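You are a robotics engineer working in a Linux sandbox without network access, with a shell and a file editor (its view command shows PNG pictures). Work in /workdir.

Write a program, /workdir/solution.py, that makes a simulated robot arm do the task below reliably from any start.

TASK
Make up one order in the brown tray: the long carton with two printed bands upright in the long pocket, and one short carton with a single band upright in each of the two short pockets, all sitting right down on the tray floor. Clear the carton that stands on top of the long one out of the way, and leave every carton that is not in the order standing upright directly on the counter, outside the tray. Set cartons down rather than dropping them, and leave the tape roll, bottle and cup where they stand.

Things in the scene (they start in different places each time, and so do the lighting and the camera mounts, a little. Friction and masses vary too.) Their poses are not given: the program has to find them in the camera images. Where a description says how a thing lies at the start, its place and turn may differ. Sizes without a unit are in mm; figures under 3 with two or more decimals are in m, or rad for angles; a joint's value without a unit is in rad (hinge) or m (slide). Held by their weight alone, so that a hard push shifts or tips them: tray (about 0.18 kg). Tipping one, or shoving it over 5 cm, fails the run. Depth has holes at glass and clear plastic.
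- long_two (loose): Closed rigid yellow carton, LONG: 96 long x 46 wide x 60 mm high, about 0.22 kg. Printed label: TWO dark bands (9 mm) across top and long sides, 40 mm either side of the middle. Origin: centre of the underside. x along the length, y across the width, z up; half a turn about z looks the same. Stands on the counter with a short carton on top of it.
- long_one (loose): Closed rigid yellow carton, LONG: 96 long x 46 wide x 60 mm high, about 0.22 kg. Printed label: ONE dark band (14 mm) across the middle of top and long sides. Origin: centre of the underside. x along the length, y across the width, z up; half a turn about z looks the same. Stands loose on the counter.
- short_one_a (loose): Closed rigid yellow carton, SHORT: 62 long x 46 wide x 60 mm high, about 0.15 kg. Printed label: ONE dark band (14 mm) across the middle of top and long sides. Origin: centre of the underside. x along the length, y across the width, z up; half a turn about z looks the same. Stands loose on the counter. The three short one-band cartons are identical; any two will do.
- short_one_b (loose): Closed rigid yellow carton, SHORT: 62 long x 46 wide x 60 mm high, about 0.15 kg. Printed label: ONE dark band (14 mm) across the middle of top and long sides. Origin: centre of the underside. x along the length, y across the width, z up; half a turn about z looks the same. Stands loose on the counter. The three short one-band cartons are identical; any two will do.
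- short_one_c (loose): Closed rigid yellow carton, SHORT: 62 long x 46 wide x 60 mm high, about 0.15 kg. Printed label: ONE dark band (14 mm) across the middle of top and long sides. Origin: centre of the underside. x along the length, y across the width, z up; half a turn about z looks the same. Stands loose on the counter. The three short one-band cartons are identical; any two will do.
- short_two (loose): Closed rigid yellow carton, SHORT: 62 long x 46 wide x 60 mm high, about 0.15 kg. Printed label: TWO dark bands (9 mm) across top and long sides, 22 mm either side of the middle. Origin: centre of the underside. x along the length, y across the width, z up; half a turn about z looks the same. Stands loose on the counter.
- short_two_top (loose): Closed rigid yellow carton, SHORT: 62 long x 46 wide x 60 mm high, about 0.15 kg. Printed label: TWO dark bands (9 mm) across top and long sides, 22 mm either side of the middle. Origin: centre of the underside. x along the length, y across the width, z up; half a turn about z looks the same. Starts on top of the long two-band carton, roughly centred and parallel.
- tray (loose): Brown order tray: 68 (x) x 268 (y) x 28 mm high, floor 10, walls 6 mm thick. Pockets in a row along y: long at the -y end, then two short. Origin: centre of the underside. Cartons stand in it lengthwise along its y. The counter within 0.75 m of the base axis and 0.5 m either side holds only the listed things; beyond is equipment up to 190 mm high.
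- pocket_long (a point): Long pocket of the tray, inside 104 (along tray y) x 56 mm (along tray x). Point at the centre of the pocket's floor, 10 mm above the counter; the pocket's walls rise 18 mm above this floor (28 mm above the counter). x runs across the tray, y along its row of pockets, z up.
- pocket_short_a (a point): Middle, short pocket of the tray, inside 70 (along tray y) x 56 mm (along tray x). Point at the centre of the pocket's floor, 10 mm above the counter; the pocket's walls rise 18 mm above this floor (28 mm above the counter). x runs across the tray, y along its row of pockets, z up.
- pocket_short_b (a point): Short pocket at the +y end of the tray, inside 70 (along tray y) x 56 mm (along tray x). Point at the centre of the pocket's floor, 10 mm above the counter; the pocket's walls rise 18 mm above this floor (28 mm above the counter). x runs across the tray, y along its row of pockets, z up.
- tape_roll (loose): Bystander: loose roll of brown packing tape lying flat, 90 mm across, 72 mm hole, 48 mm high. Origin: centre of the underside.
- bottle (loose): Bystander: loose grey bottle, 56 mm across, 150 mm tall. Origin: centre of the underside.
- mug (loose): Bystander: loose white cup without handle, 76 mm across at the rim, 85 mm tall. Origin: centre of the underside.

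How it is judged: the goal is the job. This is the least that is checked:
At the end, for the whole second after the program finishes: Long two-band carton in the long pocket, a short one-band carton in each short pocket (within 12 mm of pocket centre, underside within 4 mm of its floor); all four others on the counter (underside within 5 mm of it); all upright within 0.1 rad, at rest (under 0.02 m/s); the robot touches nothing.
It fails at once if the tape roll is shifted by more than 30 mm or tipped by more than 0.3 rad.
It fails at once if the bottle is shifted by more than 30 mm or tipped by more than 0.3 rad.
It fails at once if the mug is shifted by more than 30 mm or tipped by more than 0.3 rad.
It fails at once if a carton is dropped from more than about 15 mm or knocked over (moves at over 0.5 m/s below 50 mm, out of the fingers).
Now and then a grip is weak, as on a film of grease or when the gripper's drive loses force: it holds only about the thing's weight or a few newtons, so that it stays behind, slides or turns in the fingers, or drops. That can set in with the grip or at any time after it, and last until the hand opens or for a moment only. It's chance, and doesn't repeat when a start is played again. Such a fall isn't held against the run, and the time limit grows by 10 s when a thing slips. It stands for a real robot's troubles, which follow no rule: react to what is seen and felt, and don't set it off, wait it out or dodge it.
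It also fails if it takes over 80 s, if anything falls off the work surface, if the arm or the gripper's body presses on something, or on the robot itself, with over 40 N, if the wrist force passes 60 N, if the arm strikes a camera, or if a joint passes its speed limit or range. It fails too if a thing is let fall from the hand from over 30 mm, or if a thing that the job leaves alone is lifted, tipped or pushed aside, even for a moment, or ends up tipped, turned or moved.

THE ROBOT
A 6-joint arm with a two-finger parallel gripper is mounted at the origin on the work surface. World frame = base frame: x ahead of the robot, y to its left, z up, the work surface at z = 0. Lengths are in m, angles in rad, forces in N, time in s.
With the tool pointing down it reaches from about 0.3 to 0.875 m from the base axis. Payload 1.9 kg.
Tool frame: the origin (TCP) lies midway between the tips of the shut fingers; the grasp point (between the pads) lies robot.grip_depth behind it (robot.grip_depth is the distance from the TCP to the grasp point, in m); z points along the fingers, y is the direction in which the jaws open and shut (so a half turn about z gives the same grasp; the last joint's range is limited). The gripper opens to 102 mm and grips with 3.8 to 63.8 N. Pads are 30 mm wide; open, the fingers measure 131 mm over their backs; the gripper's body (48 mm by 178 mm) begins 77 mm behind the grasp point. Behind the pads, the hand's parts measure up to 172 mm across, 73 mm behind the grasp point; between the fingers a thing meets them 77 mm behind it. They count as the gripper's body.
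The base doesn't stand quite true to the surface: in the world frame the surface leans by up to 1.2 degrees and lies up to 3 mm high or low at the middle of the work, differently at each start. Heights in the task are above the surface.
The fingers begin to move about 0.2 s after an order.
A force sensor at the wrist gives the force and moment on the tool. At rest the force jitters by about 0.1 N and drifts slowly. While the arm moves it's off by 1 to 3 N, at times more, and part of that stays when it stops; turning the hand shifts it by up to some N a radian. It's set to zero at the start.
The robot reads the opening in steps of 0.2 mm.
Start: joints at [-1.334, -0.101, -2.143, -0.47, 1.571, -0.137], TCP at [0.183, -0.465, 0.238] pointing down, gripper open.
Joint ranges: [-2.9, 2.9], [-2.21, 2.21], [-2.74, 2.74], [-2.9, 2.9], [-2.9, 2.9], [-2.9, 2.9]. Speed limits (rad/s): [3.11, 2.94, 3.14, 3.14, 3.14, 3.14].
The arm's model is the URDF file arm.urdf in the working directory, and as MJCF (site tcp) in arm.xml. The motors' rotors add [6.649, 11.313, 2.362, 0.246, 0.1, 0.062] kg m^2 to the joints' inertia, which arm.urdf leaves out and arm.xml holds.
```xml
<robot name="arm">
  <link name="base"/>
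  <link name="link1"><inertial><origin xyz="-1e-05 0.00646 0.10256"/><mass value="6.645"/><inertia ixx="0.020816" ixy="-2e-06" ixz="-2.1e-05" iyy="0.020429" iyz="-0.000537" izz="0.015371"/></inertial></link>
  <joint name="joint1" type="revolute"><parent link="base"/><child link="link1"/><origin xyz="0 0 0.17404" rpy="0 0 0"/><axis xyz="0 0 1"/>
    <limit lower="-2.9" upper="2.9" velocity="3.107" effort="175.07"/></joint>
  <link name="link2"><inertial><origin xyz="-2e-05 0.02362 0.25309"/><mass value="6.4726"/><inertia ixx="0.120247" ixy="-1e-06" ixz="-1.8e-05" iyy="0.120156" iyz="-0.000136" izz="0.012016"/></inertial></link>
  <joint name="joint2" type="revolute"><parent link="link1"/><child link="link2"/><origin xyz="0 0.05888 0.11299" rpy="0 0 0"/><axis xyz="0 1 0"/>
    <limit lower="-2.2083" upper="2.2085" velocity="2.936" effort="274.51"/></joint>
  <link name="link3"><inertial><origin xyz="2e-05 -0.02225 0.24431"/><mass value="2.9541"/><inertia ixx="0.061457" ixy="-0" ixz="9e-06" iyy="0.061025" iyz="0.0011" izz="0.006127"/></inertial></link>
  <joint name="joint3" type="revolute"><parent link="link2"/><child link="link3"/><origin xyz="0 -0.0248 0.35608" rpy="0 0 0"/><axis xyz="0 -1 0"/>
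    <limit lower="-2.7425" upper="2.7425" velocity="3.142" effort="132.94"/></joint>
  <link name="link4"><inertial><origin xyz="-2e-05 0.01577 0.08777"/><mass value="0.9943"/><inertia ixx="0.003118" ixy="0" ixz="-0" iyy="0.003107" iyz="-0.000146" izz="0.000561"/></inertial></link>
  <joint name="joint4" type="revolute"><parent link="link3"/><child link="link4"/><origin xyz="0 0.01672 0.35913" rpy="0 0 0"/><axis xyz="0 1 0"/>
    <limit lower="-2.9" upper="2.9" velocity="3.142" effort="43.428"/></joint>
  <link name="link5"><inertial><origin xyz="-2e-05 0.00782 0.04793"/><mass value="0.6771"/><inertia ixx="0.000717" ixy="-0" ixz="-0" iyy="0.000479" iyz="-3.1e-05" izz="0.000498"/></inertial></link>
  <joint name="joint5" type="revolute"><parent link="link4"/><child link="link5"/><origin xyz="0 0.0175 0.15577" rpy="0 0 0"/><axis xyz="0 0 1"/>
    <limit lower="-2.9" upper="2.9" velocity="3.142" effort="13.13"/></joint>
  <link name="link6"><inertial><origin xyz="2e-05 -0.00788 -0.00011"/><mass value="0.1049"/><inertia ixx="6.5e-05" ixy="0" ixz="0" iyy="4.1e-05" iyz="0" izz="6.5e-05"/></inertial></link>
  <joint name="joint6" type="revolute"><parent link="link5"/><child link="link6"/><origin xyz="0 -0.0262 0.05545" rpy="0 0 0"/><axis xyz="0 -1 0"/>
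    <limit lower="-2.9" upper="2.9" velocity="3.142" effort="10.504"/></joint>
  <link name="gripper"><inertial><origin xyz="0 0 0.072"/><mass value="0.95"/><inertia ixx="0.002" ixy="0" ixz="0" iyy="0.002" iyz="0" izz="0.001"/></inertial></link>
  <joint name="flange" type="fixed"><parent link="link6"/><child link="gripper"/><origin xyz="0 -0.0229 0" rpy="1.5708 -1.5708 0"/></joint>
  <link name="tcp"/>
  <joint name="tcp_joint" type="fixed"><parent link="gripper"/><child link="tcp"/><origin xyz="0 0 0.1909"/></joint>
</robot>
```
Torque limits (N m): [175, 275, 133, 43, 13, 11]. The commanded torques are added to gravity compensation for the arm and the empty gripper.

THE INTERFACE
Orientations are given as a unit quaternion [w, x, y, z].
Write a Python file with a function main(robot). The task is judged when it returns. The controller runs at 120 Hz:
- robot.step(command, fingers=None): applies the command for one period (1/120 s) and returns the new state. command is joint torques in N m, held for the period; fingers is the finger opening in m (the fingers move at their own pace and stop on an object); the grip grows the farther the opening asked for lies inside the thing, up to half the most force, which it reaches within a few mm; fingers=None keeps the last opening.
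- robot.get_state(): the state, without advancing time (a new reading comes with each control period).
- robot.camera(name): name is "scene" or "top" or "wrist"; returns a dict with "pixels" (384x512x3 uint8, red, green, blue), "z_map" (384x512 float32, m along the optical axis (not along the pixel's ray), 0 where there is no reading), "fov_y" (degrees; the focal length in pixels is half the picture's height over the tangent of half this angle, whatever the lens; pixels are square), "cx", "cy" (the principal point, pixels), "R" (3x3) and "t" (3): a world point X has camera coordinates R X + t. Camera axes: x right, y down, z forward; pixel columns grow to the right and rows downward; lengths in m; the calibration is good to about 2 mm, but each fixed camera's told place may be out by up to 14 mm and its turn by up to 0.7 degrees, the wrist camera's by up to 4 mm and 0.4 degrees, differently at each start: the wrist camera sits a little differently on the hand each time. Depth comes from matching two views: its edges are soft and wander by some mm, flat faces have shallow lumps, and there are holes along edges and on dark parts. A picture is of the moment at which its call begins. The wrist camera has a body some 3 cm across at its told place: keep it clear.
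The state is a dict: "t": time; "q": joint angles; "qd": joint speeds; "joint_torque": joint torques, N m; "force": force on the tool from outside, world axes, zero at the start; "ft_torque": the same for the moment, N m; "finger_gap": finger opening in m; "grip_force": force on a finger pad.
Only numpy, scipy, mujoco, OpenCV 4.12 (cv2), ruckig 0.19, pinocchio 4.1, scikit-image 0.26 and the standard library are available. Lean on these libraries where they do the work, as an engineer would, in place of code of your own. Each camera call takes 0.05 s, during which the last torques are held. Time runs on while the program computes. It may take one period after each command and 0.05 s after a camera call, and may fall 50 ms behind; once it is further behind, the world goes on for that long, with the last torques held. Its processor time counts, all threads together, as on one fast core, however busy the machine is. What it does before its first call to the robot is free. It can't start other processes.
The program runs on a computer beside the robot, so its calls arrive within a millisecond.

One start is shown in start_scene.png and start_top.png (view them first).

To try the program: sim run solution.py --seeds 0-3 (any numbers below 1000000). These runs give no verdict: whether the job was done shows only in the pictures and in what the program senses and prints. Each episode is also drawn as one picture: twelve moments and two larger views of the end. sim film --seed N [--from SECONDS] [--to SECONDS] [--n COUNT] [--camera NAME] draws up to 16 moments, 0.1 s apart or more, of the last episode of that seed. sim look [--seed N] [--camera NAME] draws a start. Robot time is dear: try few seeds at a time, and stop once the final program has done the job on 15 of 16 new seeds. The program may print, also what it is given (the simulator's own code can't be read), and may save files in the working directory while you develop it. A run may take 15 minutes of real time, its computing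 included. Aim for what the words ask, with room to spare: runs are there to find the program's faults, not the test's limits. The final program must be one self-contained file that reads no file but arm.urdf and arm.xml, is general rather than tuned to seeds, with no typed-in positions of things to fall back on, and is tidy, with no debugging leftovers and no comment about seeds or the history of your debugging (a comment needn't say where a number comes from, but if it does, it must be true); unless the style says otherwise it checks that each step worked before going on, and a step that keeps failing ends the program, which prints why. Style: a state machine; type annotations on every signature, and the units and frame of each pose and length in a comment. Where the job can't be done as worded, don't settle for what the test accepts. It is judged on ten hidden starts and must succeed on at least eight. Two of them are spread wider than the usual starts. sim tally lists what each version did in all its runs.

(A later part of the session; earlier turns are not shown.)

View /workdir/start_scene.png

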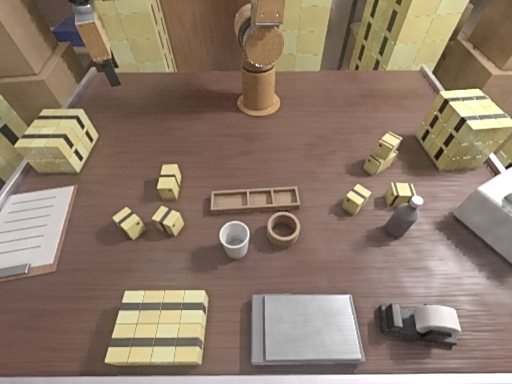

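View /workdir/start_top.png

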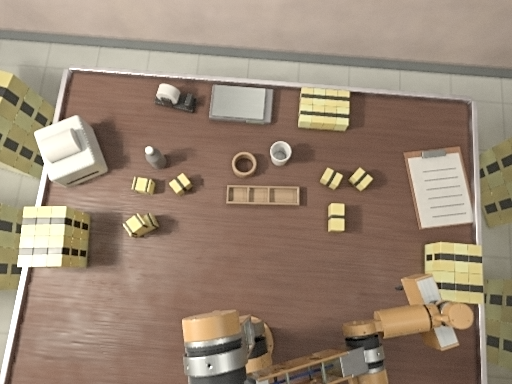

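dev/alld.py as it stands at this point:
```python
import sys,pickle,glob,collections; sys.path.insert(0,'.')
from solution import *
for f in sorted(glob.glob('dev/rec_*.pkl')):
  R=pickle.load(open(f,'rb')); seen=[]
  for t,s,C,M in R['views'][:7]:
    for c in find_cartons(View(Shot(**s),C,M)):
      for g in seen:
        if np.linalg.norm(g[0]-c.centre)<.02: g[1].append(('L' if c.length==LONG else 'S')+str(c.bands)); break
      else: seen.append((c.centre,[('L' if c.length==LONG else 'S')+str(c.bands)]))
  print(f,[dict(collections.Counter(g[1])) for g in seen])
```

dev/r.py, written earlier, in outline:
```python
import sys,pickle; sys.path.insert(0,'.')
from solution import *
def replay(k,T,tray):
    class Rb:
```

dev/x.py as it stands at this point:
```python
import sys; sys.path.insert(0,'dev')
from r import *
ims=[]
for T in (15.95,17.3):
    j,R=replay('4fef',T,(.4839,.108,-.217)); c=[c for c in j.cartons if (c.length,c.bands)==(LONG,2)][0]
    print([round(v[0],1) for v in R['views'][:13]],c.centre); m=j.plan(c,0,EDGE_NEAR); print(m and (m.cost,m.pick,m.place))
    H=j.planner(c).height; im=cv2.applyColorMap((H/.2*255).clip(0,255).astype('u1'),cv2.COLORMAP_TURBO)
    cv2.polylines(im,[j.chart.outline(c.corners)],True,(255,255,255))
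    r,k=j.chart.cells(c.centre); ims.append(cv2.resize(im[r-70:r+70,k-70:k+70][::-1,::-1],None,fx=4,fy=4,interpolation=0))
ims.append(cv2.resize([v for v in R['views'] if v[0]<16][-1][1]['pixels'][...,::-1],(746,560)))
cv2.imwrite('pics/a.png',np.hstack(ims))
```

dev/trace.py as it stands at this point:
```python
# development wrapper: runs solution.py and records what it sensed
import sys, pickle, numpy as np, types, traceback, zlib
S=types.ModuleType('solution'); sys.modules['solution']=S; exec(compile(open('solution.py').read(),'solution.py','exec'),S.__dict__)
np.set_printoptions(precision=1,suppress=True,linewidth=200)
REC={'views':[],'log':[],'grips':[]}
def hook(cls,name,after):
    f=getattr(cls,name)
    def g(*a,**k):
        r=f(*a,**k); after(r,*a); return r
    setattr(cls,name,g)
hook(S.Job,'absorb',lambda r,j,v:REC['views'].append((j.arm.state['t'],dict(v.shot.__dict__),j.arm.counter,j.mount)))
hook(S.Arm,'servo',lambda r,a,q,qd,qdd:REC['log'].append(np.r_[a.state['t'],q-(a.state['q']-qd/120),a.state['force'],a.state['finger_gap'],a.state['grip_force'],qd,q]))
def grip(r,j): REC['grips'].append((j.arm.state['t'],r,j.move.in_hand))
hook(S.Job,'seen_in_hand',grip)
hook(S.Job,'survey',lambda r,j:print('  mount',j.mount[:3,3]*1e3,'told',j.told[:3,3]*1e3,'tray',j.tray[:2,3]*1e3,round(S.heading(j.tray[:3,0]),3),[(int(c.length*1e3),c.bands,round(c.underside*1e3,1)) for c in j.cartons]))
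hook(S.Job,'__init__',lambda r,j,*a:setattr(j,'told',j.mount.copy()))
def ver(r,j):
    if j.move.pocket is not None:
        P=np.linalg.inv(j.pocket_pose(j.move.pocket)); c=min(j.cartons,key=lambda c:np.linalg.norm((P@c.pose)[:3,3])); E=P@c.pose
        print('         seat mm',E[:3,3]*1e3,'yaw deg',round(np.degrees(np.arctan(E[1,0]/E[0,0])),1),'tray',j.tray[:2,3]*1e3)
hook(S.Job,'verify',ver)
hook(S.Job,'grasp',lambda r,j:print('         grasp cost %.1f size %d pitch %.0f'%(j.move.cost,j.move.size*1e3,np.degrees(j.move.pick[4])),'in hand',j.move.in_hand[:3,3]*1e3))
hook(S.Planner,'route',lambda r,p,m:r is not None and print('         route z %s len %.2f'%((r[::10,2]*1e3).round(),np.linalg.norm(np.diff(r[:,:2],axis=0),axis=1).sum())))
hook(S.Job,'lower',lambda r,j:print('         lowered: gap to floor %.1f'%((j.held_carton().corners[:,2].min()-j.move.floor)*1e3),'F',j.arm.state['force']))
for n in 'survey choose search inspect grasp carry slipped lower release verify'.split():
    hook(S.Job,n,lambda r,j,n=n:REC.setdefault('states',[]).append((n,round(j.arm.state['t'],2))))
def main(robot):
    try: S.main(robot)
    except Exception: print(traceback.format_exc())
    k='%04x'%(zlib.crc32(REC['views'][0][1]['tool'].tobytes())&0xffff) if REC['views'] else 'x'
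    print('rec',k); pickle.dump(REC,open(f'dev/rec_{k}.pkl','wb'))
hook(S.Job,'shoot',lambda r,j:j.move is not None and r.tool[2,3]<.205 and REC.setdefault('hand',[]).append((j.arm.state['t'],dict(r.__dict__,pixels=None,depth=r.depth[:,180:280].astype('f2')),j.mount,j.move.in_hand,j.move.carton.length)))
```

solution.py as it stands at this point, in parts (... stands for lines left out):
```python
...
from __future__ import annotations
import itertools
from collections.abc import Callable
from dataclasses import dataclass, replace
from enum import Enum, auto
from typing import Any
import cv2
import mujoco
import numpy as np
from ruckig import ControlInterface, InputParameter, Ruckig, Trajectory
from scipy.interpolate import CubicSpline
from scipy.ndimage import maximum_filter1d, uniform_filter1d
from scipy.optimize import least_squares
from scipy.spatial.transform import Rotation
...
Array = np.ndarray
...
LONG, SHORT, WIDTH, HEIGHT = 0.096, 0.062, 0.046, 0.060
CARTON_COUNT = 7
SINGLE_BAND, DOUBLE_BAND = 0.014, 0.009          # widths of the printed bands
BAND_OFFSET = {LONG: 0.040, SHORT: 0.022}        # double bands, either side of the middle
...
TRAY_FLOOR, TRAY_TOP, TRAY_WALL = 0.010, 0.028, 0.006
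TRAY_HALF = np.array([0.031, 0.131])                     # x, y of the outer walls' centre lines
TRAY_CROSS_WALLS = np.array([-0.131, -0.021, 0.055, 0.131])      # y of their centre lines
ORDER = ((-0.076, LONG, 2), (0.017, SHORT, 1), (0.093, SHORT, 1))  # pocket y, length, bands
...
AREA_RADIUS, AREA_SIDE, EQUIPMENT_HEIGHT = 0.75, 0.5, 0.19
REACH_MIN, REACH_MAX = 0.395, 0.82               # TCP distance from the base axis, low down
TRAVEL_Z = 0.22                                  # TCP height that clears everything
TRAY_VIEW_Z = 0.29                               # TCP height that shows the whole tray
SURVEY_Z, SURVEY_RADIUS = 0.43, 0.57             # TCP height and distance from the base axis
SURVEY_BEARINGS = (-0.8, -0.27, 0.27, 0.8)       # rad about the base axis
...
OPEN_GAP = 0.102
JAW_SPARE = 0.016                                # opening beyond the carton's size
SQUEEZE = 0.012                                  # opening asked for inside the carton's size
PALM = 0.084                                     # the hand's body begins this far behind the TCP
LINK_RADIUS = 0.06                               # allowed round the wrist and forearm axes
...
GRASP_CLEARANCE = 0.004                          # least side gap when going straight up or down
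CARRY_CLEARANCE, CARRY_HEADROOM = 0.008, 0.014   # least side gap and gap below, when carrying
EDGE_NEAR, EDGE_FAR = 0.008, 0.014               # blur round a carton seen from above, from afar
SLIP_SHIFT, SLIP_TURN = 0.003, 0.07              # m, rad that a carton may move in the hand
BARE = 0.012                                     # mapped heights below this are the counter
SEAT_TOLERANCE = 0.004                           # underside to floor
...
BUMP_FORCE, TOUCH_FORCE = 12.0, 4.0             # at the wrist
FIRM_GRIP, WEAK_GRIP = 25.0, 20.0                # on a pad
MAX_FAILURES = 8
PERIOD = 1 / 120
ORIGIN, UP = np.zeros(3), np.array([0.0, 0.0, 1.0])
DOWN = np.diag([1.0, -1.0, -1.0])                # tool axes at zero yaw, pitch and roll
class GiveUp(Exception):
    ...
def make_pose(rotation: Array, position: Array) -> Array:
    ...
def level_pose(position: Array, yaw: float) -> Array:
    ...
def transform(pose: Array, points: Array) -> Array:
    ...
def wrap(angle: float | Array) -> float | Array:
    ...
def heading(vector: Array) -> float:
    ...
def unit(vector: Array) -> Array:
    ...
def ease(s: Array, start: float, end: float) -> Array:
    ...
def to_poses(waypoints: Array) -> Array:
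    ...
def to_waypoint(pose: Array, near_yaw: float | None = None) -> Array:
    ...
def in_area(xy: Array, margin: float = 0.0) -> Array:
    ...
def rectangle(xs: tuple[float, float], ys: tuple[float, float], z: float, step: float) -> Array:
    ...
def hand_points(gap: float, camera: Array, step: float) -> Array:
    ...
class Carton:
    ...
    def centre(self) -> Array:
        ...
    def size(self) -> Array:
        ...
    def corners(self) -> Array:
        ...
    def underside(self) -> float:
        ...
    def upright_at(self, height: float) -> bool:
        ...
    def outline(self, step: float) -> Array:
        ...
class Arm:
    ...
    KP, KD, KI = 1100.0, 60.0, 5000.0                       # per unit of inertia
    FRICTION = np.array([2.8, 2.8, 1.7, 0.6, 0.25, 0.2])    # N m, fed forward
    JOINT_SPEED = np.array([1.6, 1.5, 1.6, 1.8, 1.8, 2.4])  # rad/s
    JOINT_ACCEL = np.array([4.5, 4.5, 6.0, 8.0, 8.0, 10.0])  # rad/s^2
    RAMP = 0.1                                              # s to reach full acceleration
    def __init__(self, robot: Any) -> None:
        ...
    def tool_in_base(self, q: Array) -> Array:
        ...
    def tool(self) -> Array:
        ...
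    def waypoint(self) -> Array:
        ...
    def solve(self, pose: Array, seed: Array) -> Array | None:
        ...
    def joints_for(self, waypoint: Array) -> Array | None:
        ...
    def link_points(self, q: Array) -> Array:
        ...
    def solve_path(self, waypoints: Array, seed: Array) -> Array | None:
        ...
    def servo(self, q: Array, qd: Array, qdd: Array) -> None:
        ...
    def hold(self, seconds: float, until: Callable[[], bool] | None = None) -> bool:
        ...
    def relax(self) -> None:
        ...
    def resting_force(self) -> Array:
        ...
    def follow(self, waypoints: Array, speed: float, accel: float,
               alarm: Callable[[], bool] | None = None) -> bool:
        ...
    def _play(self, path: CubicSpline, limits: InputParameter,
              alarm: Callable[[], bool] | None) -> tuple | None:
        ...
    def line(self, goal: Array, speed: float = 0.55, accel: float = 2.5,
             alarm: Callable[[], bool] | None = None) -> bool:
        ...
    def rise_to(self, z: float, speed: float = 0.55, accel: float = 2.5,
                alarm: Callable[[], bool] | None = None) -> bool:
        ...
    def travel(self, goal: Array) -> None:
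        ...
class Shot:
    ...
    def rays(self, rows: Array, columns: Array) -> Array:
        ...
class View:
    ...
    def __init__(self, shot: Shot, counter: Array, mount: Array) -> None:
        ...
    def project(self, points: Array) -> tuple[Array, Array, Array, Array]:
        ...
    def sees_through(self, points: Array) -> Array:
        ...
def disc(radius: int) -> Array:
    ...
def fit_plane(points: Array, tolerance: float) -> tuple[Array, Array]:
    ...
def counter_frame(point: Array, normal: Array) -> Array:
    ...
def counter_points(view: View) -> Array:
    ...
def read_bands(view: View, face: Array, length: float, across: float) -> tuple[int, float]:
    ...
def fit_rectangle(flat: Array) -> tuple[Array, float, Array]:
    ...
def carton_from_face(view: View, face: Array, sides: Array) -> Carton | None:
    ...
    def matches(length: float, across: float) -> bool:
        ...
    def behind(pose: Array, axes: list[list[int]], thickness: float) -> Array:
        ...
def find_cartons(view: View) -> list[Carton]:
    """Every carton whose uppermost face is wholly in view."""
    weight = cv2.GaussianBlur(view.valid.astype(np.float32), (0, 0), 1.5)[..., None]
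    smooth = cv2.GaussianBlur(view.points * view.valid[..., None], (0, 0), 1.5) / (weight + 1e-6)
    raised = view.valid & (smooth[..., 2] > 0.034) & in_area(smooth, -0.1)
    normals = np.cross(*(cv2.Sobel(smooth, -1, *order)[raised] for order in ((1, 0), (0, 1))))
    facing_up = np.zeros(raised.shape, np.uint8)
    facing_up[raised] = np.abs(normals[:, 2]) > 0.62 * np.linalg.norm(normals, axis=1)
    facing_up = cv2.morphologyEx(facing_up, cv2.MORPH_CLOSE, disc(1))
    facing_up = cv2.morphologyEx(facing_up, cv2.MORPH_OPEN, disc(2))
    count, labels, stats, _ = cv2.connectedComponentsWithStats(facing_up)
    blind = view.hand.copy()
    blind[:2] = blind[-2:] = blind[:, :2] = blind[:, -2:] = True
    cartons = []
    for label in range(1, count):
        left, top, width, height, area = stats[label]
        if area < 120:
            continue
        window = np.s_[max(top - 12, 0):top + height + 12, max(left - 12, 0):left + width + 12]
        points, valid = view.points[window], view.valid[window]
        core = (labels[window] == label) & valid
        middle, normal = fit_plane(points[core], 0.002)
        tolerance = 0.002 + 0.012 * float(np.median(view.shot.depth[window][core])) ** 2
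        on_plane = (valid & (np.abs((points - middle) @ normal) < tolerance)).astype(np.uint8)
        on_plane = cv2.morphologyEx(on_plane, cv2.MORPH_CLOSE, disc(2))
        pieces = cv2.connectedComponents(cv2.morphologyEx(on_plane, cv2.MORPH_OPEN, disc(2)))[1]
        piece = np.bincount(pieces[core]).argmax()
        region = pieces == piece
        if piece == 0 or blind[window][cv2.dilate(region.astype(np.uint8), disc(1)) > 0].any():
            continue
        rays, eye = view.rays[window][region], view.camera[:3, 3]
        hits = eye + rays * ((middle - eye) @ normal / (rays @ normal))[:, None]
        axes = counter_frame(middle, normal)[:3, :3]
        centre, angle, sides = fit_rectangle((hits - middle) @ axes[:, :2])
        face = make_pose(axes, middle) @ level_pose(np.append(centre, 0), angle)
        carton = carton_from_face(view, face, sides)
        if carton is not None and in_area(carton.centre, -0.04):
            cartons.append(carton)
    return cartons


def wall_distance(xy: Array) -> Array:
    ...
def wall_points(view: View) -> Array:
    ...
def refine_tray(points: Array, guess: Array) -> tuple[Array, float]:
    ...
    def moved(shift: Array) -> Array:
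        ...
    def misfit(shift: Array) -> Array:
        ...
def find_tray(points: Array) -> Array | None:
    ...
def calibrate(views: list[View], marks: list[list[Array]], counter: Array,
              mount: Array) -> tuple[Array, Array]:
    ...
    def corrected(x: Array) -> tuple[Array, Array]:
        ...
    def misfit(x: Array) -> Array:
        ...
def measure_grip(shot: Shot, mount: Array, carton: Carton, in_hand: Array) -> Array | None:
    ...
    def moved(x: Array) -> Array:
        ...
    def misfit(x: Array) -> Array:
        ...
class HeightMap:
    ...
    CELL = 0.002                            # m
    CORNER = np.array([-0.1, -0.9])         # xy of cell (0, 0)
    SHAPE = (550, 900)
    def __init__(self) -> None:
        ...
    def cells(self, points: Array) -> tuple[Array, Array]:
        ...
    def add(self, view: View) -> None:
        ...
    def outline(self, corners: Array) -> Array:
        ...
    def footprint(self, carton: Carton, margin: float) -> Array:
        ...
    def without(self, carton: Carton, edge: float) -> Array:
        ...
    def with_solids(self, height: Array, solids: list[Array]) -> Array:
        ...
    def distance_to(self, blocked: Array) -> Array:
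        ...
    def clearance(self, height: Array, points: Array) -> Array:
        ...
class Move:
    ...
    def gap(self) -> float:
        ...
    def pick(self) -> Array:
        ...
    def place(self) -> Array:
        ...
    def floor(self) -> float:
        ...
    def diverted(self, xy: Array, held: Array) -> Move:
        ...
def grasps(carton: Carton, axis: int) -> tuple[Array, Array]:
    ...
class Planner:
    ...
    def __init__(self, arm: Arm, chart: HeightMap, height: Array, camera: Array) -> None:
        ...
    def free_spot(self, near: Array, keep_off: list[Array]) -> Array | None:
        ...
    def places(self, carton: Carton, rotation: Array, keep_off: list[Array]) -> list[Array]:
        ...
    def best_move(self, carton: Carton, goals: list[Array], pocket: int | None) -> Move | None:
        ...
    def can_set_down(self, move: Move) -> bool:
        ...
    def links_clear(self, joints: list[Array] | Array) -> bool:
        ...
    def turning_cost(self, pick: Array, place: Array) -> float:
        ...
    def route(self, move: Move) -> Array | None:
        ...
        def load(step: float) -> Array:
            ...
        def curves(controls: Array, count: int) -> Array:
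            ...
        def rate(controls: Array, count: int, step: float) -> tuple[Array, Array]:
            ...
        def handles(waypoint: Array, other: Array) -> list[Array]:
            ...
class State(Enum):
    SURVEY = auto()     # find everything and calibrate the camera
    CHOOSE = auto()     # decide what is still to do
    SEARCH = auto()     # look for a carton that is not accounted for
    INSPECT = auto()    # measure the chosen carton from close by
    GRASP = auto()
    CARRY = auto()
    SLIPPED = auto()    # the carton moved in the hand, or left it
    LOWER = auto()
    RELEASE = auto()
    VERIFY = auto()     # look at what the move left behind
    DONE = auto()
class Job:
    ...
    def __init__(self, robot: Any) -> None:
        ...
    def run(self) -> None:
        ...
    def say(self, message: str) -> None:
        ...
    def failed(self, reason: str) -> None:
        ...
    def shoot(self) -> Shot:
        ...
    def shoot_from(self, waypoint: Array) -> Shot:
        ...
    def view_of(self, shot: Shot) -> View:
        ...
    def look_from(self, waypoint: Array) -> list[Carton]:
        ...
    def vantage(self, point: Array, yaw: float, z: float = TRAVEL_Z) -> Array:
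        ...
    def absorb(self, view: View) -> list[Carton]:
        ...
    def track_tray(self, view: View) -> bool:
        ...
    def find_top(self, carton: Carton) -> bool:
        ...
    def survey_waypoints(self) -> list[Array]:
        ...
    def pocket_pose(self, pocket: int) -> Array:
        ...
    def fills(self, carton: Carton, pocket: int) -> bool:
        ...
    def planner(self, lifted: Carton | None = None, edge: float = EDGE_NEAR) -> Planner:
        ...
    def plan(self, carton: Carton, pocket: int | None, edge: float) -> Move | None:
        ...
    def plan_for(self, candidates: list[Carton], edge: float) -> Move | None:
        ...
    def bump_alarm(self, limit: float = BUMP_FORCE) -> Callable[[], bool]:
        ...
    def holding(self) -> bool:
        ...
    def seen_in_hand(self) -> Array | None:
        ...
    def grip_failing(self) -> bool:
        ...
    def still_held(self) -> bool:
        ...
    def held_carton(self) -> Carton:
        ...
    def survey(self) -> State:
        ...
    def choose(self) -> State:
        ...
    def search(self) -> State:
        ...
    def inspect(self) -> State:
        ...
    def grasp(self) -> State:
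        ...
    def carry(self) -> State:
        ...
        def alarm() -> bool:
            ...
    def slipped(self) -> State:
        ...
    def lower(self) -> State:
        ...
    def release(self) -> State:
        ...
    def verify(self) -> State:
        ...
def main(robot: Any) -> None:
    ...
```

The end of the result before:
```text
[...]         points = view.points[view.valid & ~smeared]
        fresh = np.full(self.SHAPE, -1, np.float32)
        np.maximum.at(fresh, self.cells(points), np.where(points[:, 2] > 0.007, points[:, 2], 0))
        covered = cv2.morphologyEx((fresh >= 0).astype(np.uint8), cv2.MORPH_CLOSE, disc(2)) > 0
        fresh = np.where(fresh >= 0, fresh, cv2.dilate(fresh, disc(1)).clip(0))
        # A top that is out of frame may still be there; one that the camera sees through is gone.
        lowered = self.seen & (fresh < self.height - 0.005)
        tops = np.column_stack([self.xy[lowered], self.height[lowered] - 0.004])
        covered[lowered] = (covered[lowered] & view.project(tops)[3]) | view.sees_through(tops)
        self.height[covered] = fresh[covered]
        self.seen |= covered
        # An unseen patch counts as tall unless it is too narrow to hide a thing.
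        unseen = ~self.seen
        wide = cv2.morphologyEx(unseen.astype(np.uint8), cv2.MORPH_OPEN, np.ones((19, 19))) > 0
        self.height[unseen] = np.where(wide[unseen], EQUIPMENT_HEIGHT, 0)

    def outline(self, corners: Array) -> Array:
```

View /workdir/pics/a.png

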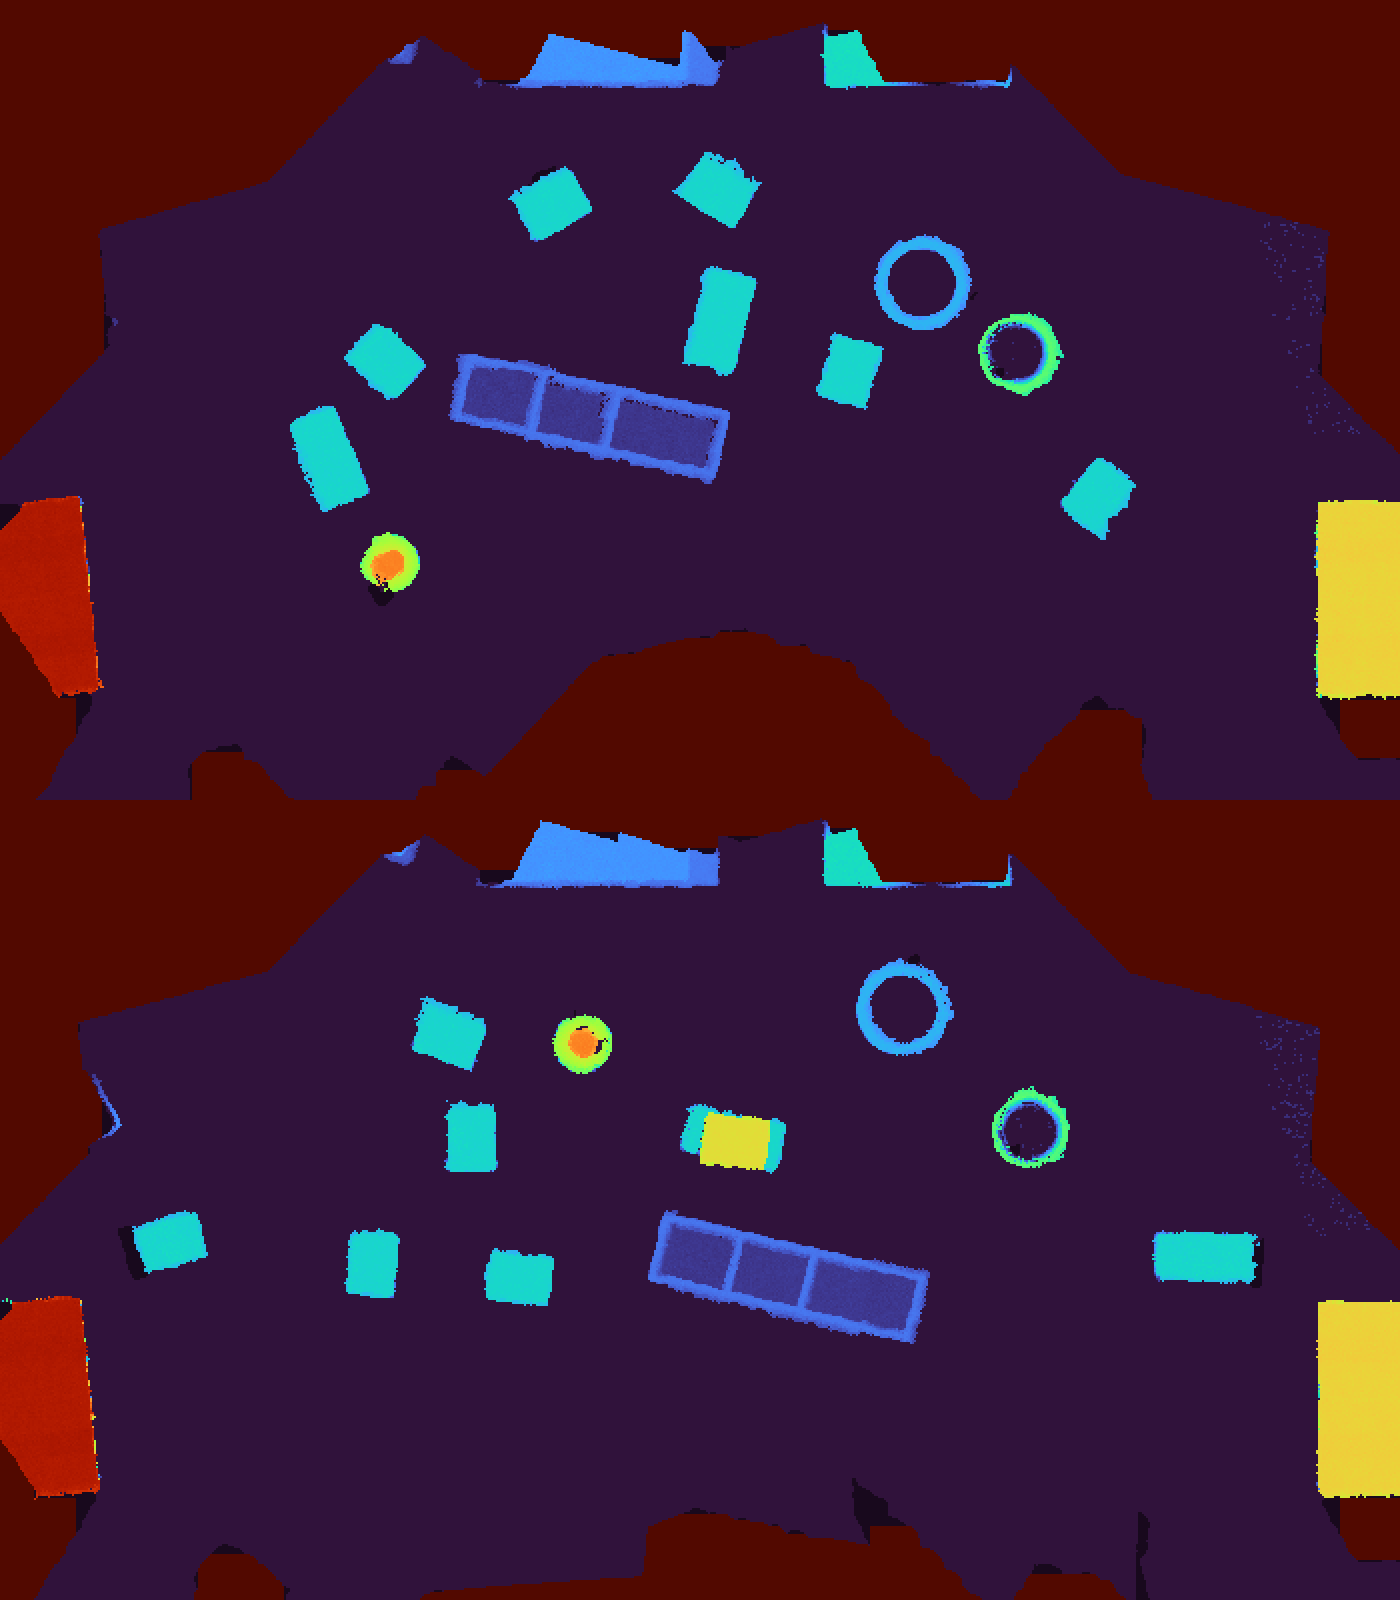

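```bash
cd /workdir; python - <<'E'
exec(open('dev/ed.py').read())
rep(" & in_area(smooth, -0.1)","")
rep("        if area < 120:\n","        if area < 120 or area > 25000:\n")
rep("in_area(carton.centre, -0.04)","in_area(carton.centre, -0.08)")
open('solution.py','w').write(s)
E
python dev/alld.py; awk 'length>100{print FILENAME": "FNR}' solution.py; sim run solution.py --seeds 100-107
```

```text
dev/rec_417d.pkl [{'L1': 2}, {'S2': 3}, {'S2': 3}, {'S1': 2}, {'S1': 1}, {'S1': 1}]
dev/rec_4fef.pkl [{'S1': 2}, {'S1': 3}, {'S1': 3}, {'S2': 5}, {'S2': 3}, {'L1': 2}]
dev/rec_5325.pkl [{'S1': 3}, {'S2': 5}, {'S1': 2}, {'S1': 3}, {'S2': 3}, {'L1': 1}]
dev/rec_9a32.pkl [{'S1': 2}, {'L1': 2}, {'S1': 4}, {'S1': 4}, {'S2': 3}, {'S2': 5}]
seed 100: ran (51.92 s, 0.93 s of it while the program computed)
  peaks (forces smoothed over 0.04 s; joint_speed as a share of its limit): {'wrist_N': 3.97, 'joint_speed': 0.76}
  printed:
      7.1 s  found the tray and 6 cartons
      8.7 s  moving the short 2-band carton to the counter
     17.1 s  moving the long 2-band carton to pocket 0
     25.9 s  pocket 0 is filled
     26.9 s  moving the short 1-band carton to pocket 1
     29.0 s  the carton is slipping, or met something
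     33.1 s  moving the short 1-band carton to pocket 1
     40.8 s  pocket 1 is filled
     41.9 s  moving the short 1-band carton to pocket 2
     50.4 s  pocket 2 is filled
     50.4 s  the order is made up
seed 101: ran (47.22 s, 0.88 s of it while the program computed)
  peaks (forces smoothed over 0.04 s; joint_speed as a share of its limit): {'wrist_N': 3.89, 'joint_speed': 0.76}
  printed:
      7.1 s  found the tray and 6 cartons
      8.4 s  moving the short 2-band carton to the counter
     17.2 s  moving the long 2-band carton to pocket 0
     25.6 s  pocket 0 is filled
     27.0 s  moving the short 1-band carton to pocket 1
     35.7 s  pocket 1 is filled
     36.9 s  moving the short 1-band carton to pocket 2
     45.7 s  pocket 2 is filled
     45.7 s  the order is made up
seed 102: ran (46.0 s, 0.81 s of it while the program computed)
  peaks (forces smoothed over 0.04 s; joint_speed as a share of its limit): {'wrist_N': 4.19, 'joint_speed': 0.76}
  printed:
      7.2 s  found the tray and 6 cartons
      9.0 s  moving the short 2-band carton to the counter
     17.2 s  moving the long 2-band carton to pocket 0
     25.0 s  pocket 0 is filled
     26.1 s  moving the short 1-band carton to pocket 1
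     34.6 s  pocket 1 is filled
     35.9 s  moving the short 1-band carton to pocket 2
     44.5 s  pocket 2 is filled
     44.5 s  the order is made up
seed 103: stopped at 80.00 s: out of time (80.0 s, 0.85 s of it while the program computed)
  peaks (forces smoothed over 0.04 s; joint_speed as a share of its limit): {'wrist_N': 7.94, 'joint_speed': 0.76}
  printed:
      7.2 s  found the tray and 6 cartons
      8.2 s  moving the short 2-band carton to the counter
     16.6 s  moving the long 2-band carton to pocket 0
     22.7 s  the carton came to rest too high
     28.4 s  moving the long 2-band carton to pocket 0
     33.2 s  the carton came to rest too high
     38.8 s  moving the long 2-band carton to pocket 0
     43.7 s  the carton came to rest too high
     49.3 s  moving the long 2-band carton to pocket 0
     54.2 s  the carton came to rest too high
     59.8 s  moving the long 2-band carton to pocket 0
     64.7 s  the carton came to rest too high
     70.3 s  moving the long 2-band carton to pocket 0
     75.2 s  the carton came to rest too high
seed 104: ran (44.96 s, 0.74 s of it while the program computed)
  peaks (forces smoothed over 0.04 s; joint_speed as a share of its limit): {'wrist_N': 7.17, 'joint_speed': 0.76}
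  printed:
      7.0 s  found the tray and 6 cartons
      8.5 s  moving the short 2-band carton to the counter
     16.2 s  moving the long 2-band carton to pocket 0
     24.8 s  pocket 0 is filled
     25.9 s  moving the short 1-band carton to pocket 1
     34.7 s  pocket 1 is filled
     36.1 s  moving the short 1-band carton to pocket 2
     43.4 s  pocket 2 is filled
     43.4 s  the order is made up
seed 105: ran (43.44 s, 0.71 s of it while the program computed)
  peaks (forces smoothed over 0.04 s; joint_speed as a share of its limit): {'wrist_N': 5.46, 'joint_speed': 0.76}
  printed:
      6.8 s  found the tray and 6 cartons
      8.2 s  moving the short 2-band carton to the counter
     17.0 s  moving the long 2-band carton to pocket 0
     25.6 s  pocket 0 is filled
     26.7 s  moving the short 1-band carton to pocket 1
     33.9 s  pocket 1 is filled
     35.0 s  moving the short 1-band carton to pocket 2
     41.9 s  pocket 2 is filled
     41.9 s  the order is made up
seed 106: ran (44.48 s, 0.58 s of it while the program computed)
  peaks (forces smoothed over 0.04 s; joint_speed as a share of its limit): {'wrist_N': 4.08, 'joint_speed': 0.76}
  printed:
      6.9 s  found the tray and 6 cartons
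      8.8 s  moving the short 2-band carton to the counter
     17.0 s  moving the long 2-band carton to pocket 0
     25.6 s  pocket 0 is filled
     26.6 s  moving the short 1-band carton to pocket 1
     35.1 s  pocket 1 is filled
     36.1 s  moving the short 1-band carton to pocket 2
     42.9 s  pocket 2 is filled
     42.9 s  the order is made up
seed 107: ran (47.93 s, 0.68 s of it while the program computed)
  peaks (forces smoothed over 0.04 s; joint_speed as a share of its limit): {'wrist_N': 4.47, 'joint_speed': 0.76}
  printed:
      7.1 s  found the tray and 6 cartons
      8.5 s  moving the short 2-band carton to the counter
     18.2 s  moving the long 2-band carton to pocket 0
     26.8 s  pocket 0 is filled
     27.7 s  moving the short 1-band carton to pocket 1
     36.3 s  pocket 1 is filled
     37.7 s  moving the short 1-band carton to pocket 2
     46.4 s  pocket 2 is filled
     46.4 s  the order is made up
seed 100 drawn, picture: /workdir/pics/film_40_100.png
seed 101 drawn, picture: /workdir/pics/film_40_101.png
seed 102 drawn, picture: /workdir/pics/film_40_102.png
seed 103 drawn, picture: /workdir/pics/film_40_103.png
seed 104 drawn, picture: /workdir/pics/film_40_104.png
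seed 105 drawn, picture: /workdir/pics/film_40_105.png
seed 106 drawn, picture: /workdir/pics/film_40_106.png
seed 107 drawn, picture: /workdir/pics/film_40_107.png
8 run
```

View /workdir/pics/film_40_103.png

```bash
cd /workdir; sim film --seed 103 --from 20.5 --to 23.5 --n 12 --camera wrist; sed 's/^def main(robot):/S.MAX_FAILURES=0\ndef main(robot):/' dev/trace.py > dev/t1.py; sim run dev/t1.py --seeds 103 | sed 's/np.float64//g'
```

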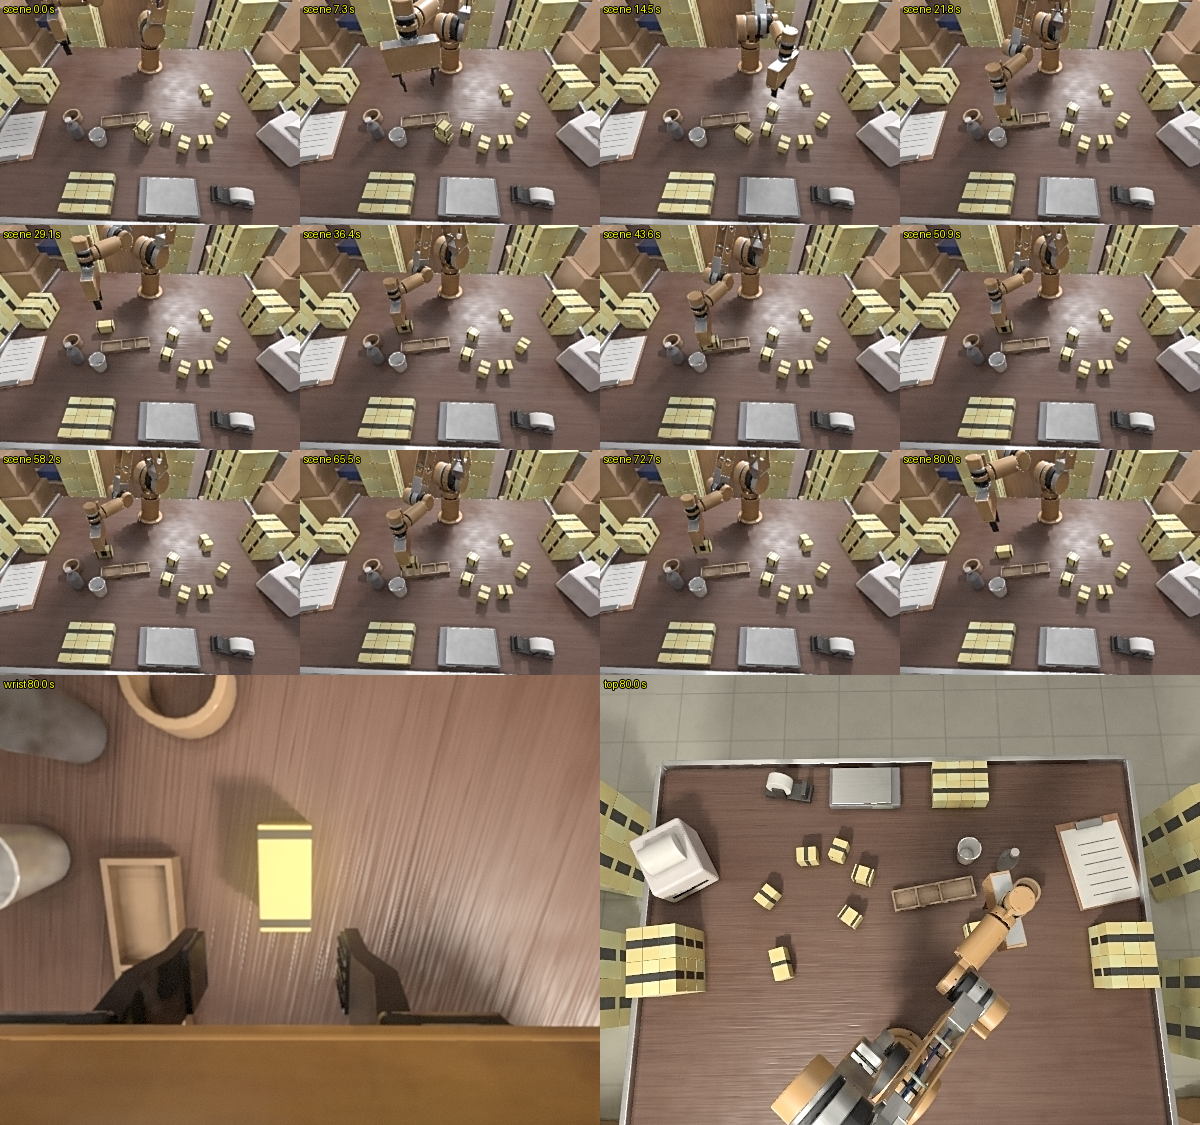

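```text
picture: /workdir/pics/part_3_103.png
seed 103: ran (26.82 s, 0.48 s of it while the program computed)
  peaks (forces smoothed over 0.04 s; joint_speed as a share of its limit): {'wrist_N': 7.13, 'joint_speed': 0.76}
  printed:
      7.2 s  found the tray and 6 cartons
      mount [  63.8   13.5 -170.2] told [  67.9   15.4 -170.2] tray [ 514.3 -121.6] 0.176 [(62, 1, (-0.1)), (62, 1, (-0.1)), (62, 1, (-0.3)), (96, 1, (0.0)), (62, 2, (58.9)), (62, 2, (-0.7))]
      8.2 s  moving the short 2-band carton to the counter
             grasp cost 0.1 size 46 pitch 0 in hand [-1.4  0.   0.8]
             route z [106. 106.  84.  74.  73.] len 0.27
             lowered: gap to floor -2.2 F [ 0.1 -0.2 -0.8]
     16.4 s  moving the long 2-band carton to pocket 0
             grasp cost 0.2 size 46 pitch 0 in hand [-0.3  0.   1.1]
             route z [73. 73. 73. 74. 75.] len 0.21
     22.6 s  the carton came to rest too high
             lowered: gap to floor 14.1 F [0.2 1.2 4. ]
     24.1 s  pocket 0 is not filled
     25.3 s  the tray has moved 9 mm
             seat mm [-1.8 -3.4  7.9] yaw deg -1.1 tray [ 506.1 -125.2]
     25.3 s  giving up: 2 steps have failed, as listed above
    rec 8778
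seed 103 drawn, picture: /workdir/pics/film_41_103.png
1 run
```

View /workdir/pics/part_3_103.png

```bash
cd /workdir; cat > dev/x.py <<'E'
import sys; sys.path.insert(0,'dev')
from r import *
np.set_printoptions(precision=1)
R=pickle.load(open('dev/rec_8778.pkl','rb')); T=level_pose(np.array([.5143,-.1216,0]),.176); ims=[]
for t,s,C,M in R['views']:
    v=View(Shot(**s),C,M); P=wall_points(v); p,sh=refine_tray(P,T); f=counter_points(v); m,n=fit_plane(f,.003)
    print(round(t,1),p[:2,3]*1e3,round(heading(p[:3,0]),3),round(sh,2),'plane',n[:2]*1e3,round(m[2]*1e3,1),[(int(c.length*1e3),c.bands,c.centre*1e3) for c in find_cartons(v)])
    im=s['pixels'][...,::-1].copy()
    G=np.moveaxis(np.mgrid[-.04:.04:.0005,-.14:.14:.0005],0,-1).reshape(-1,2); G=G[wall_distance(G)<.0003]
    r,c,_,_=v.project(transform(T,np.c_[G,np.full(len(G),.028)])); im[r,c]=(0,0,255); ims.append(im)
cv2.imwrite('pics/a.png',cv2.resize(np.hstack([ims[4],ims[5],ims[8]]),None,fx=1.3,fy=1.3))
E
python dev/x.py
```

View /workdir/pics/a.png

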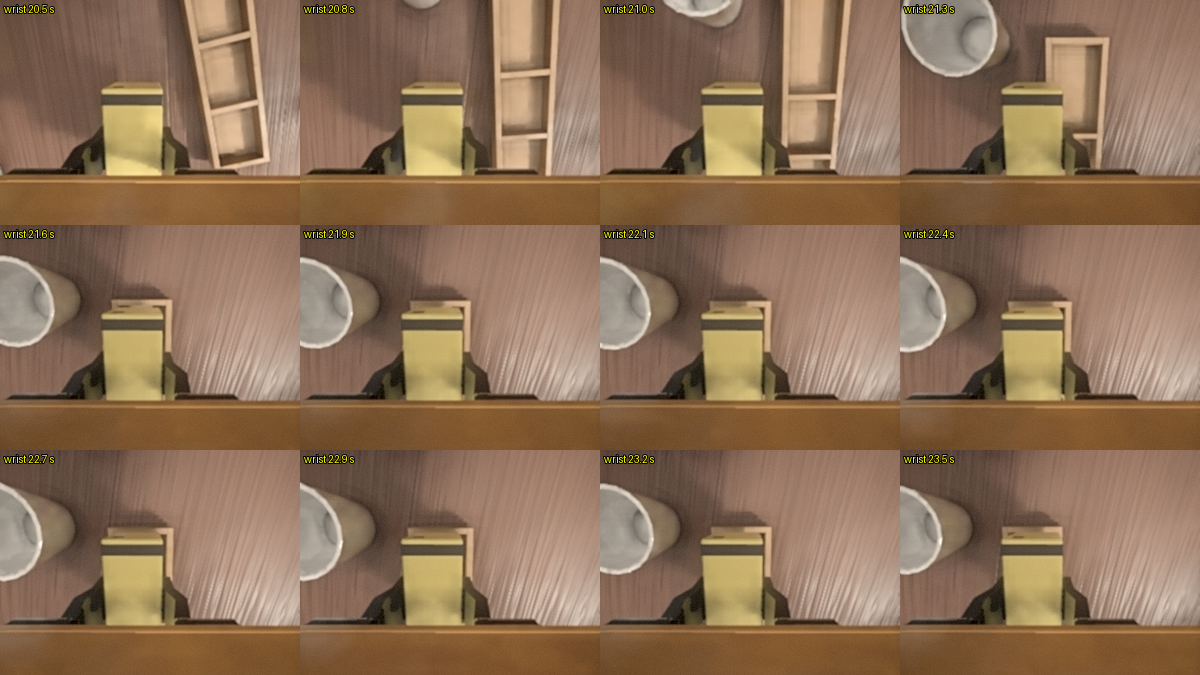

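```text
6.9 [ 506.7 -121.7] 0.184 0.97 plane [-0.4  0.8] 0.2 []
7.0 [ 506.9 -122.1] 0.179 0.99 plane [-0.2  0.5] 0.2 [(62, 1, array([651.2, 180.8,  29.7])), (62, 2, array([601.2, -14. ,  89.6])), (62, 2, array([568.2, 102.8,  29.8]))]
7.1 [ 506.6 -122.3] 0.184 0.95 plane [-0.3 -0.1] 0.2 [(62, 1, array([633.8, 282.4,  29.9])), (62, 1, array([650.3, 181.1,  29.7])), (62, 1, array([502.4, 405.9,  29.8])), (62, 2, array([567.5, 103.5,  30.2])), (62, 2, array([601.8, -11.3,  89.7]))]
7.1 [ 505.7 -124. ] 0.175 0.95 plane [-0.8 -0. ] 0.3 [(62, 1, array([633.5, 284.4,  29.9])), (62, 1, array([501.4, 408.5,  29.9])), (62, 1, array([649.8, 183.9,  29.7])), (96, 1, array([290.2, 354.7,  30. ])), (62, 2, array([566.6, 105.2,  30.1]))]
7.2 [ 506.3 -122. ] 0.181 1.0 plane [-0.5  0.4] -0.4 [(62, 2, array([599.4, -12.8,  88.9])), (62, 2, array([566.1, 103.2,  29.3]))]
7.2 [ 517.4 -121.9] 0.181 1.0 plane [0.7 0. ] -0.4 []
8.2 [ 516.1 -118.3] 0.176 1.0 plane [0.8 0.4] -0.8 [(62, 2, array([609.5,  -8.7,  88.6]))]
15.2 [ 514.1 -116.9] 0.177 0.98 plane [0.8 0.6] -0.8 [(62, 2, array([439.8, 149.7,  28.8]))]
16.1 [ 516.3 -118.4] 0.179 0.99 plane [0.5 0.5] -0.8 [(96, 2, array([611.1, -13.4,  28.8])), (62, 2, array([441.7, 147.4,  28.9]))]
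16.4 [ 516.6 -118.6] 0.18 1.0 plane [0.8 0.5] -0.8 [(96, 2, array([611.3, -13. ,  28.9])), (62, 2, array([442.2, 147.4,  28.8]))]
24.1 [ 511.1 -118.8] 0.181 0.98 plane [0.1 1.1] -0.8 [(96, 2, array([ 528.2, -196.2,   47.8]))]
25.3 [ 506.1 -125.2] 0.18 1.0 plane [-0.7  0.1] -0.5 [(62, 2, array([566.8, 100.5,  29.3])), (96, 2, array([ 523.4, -201.2,   47.9]))]
```

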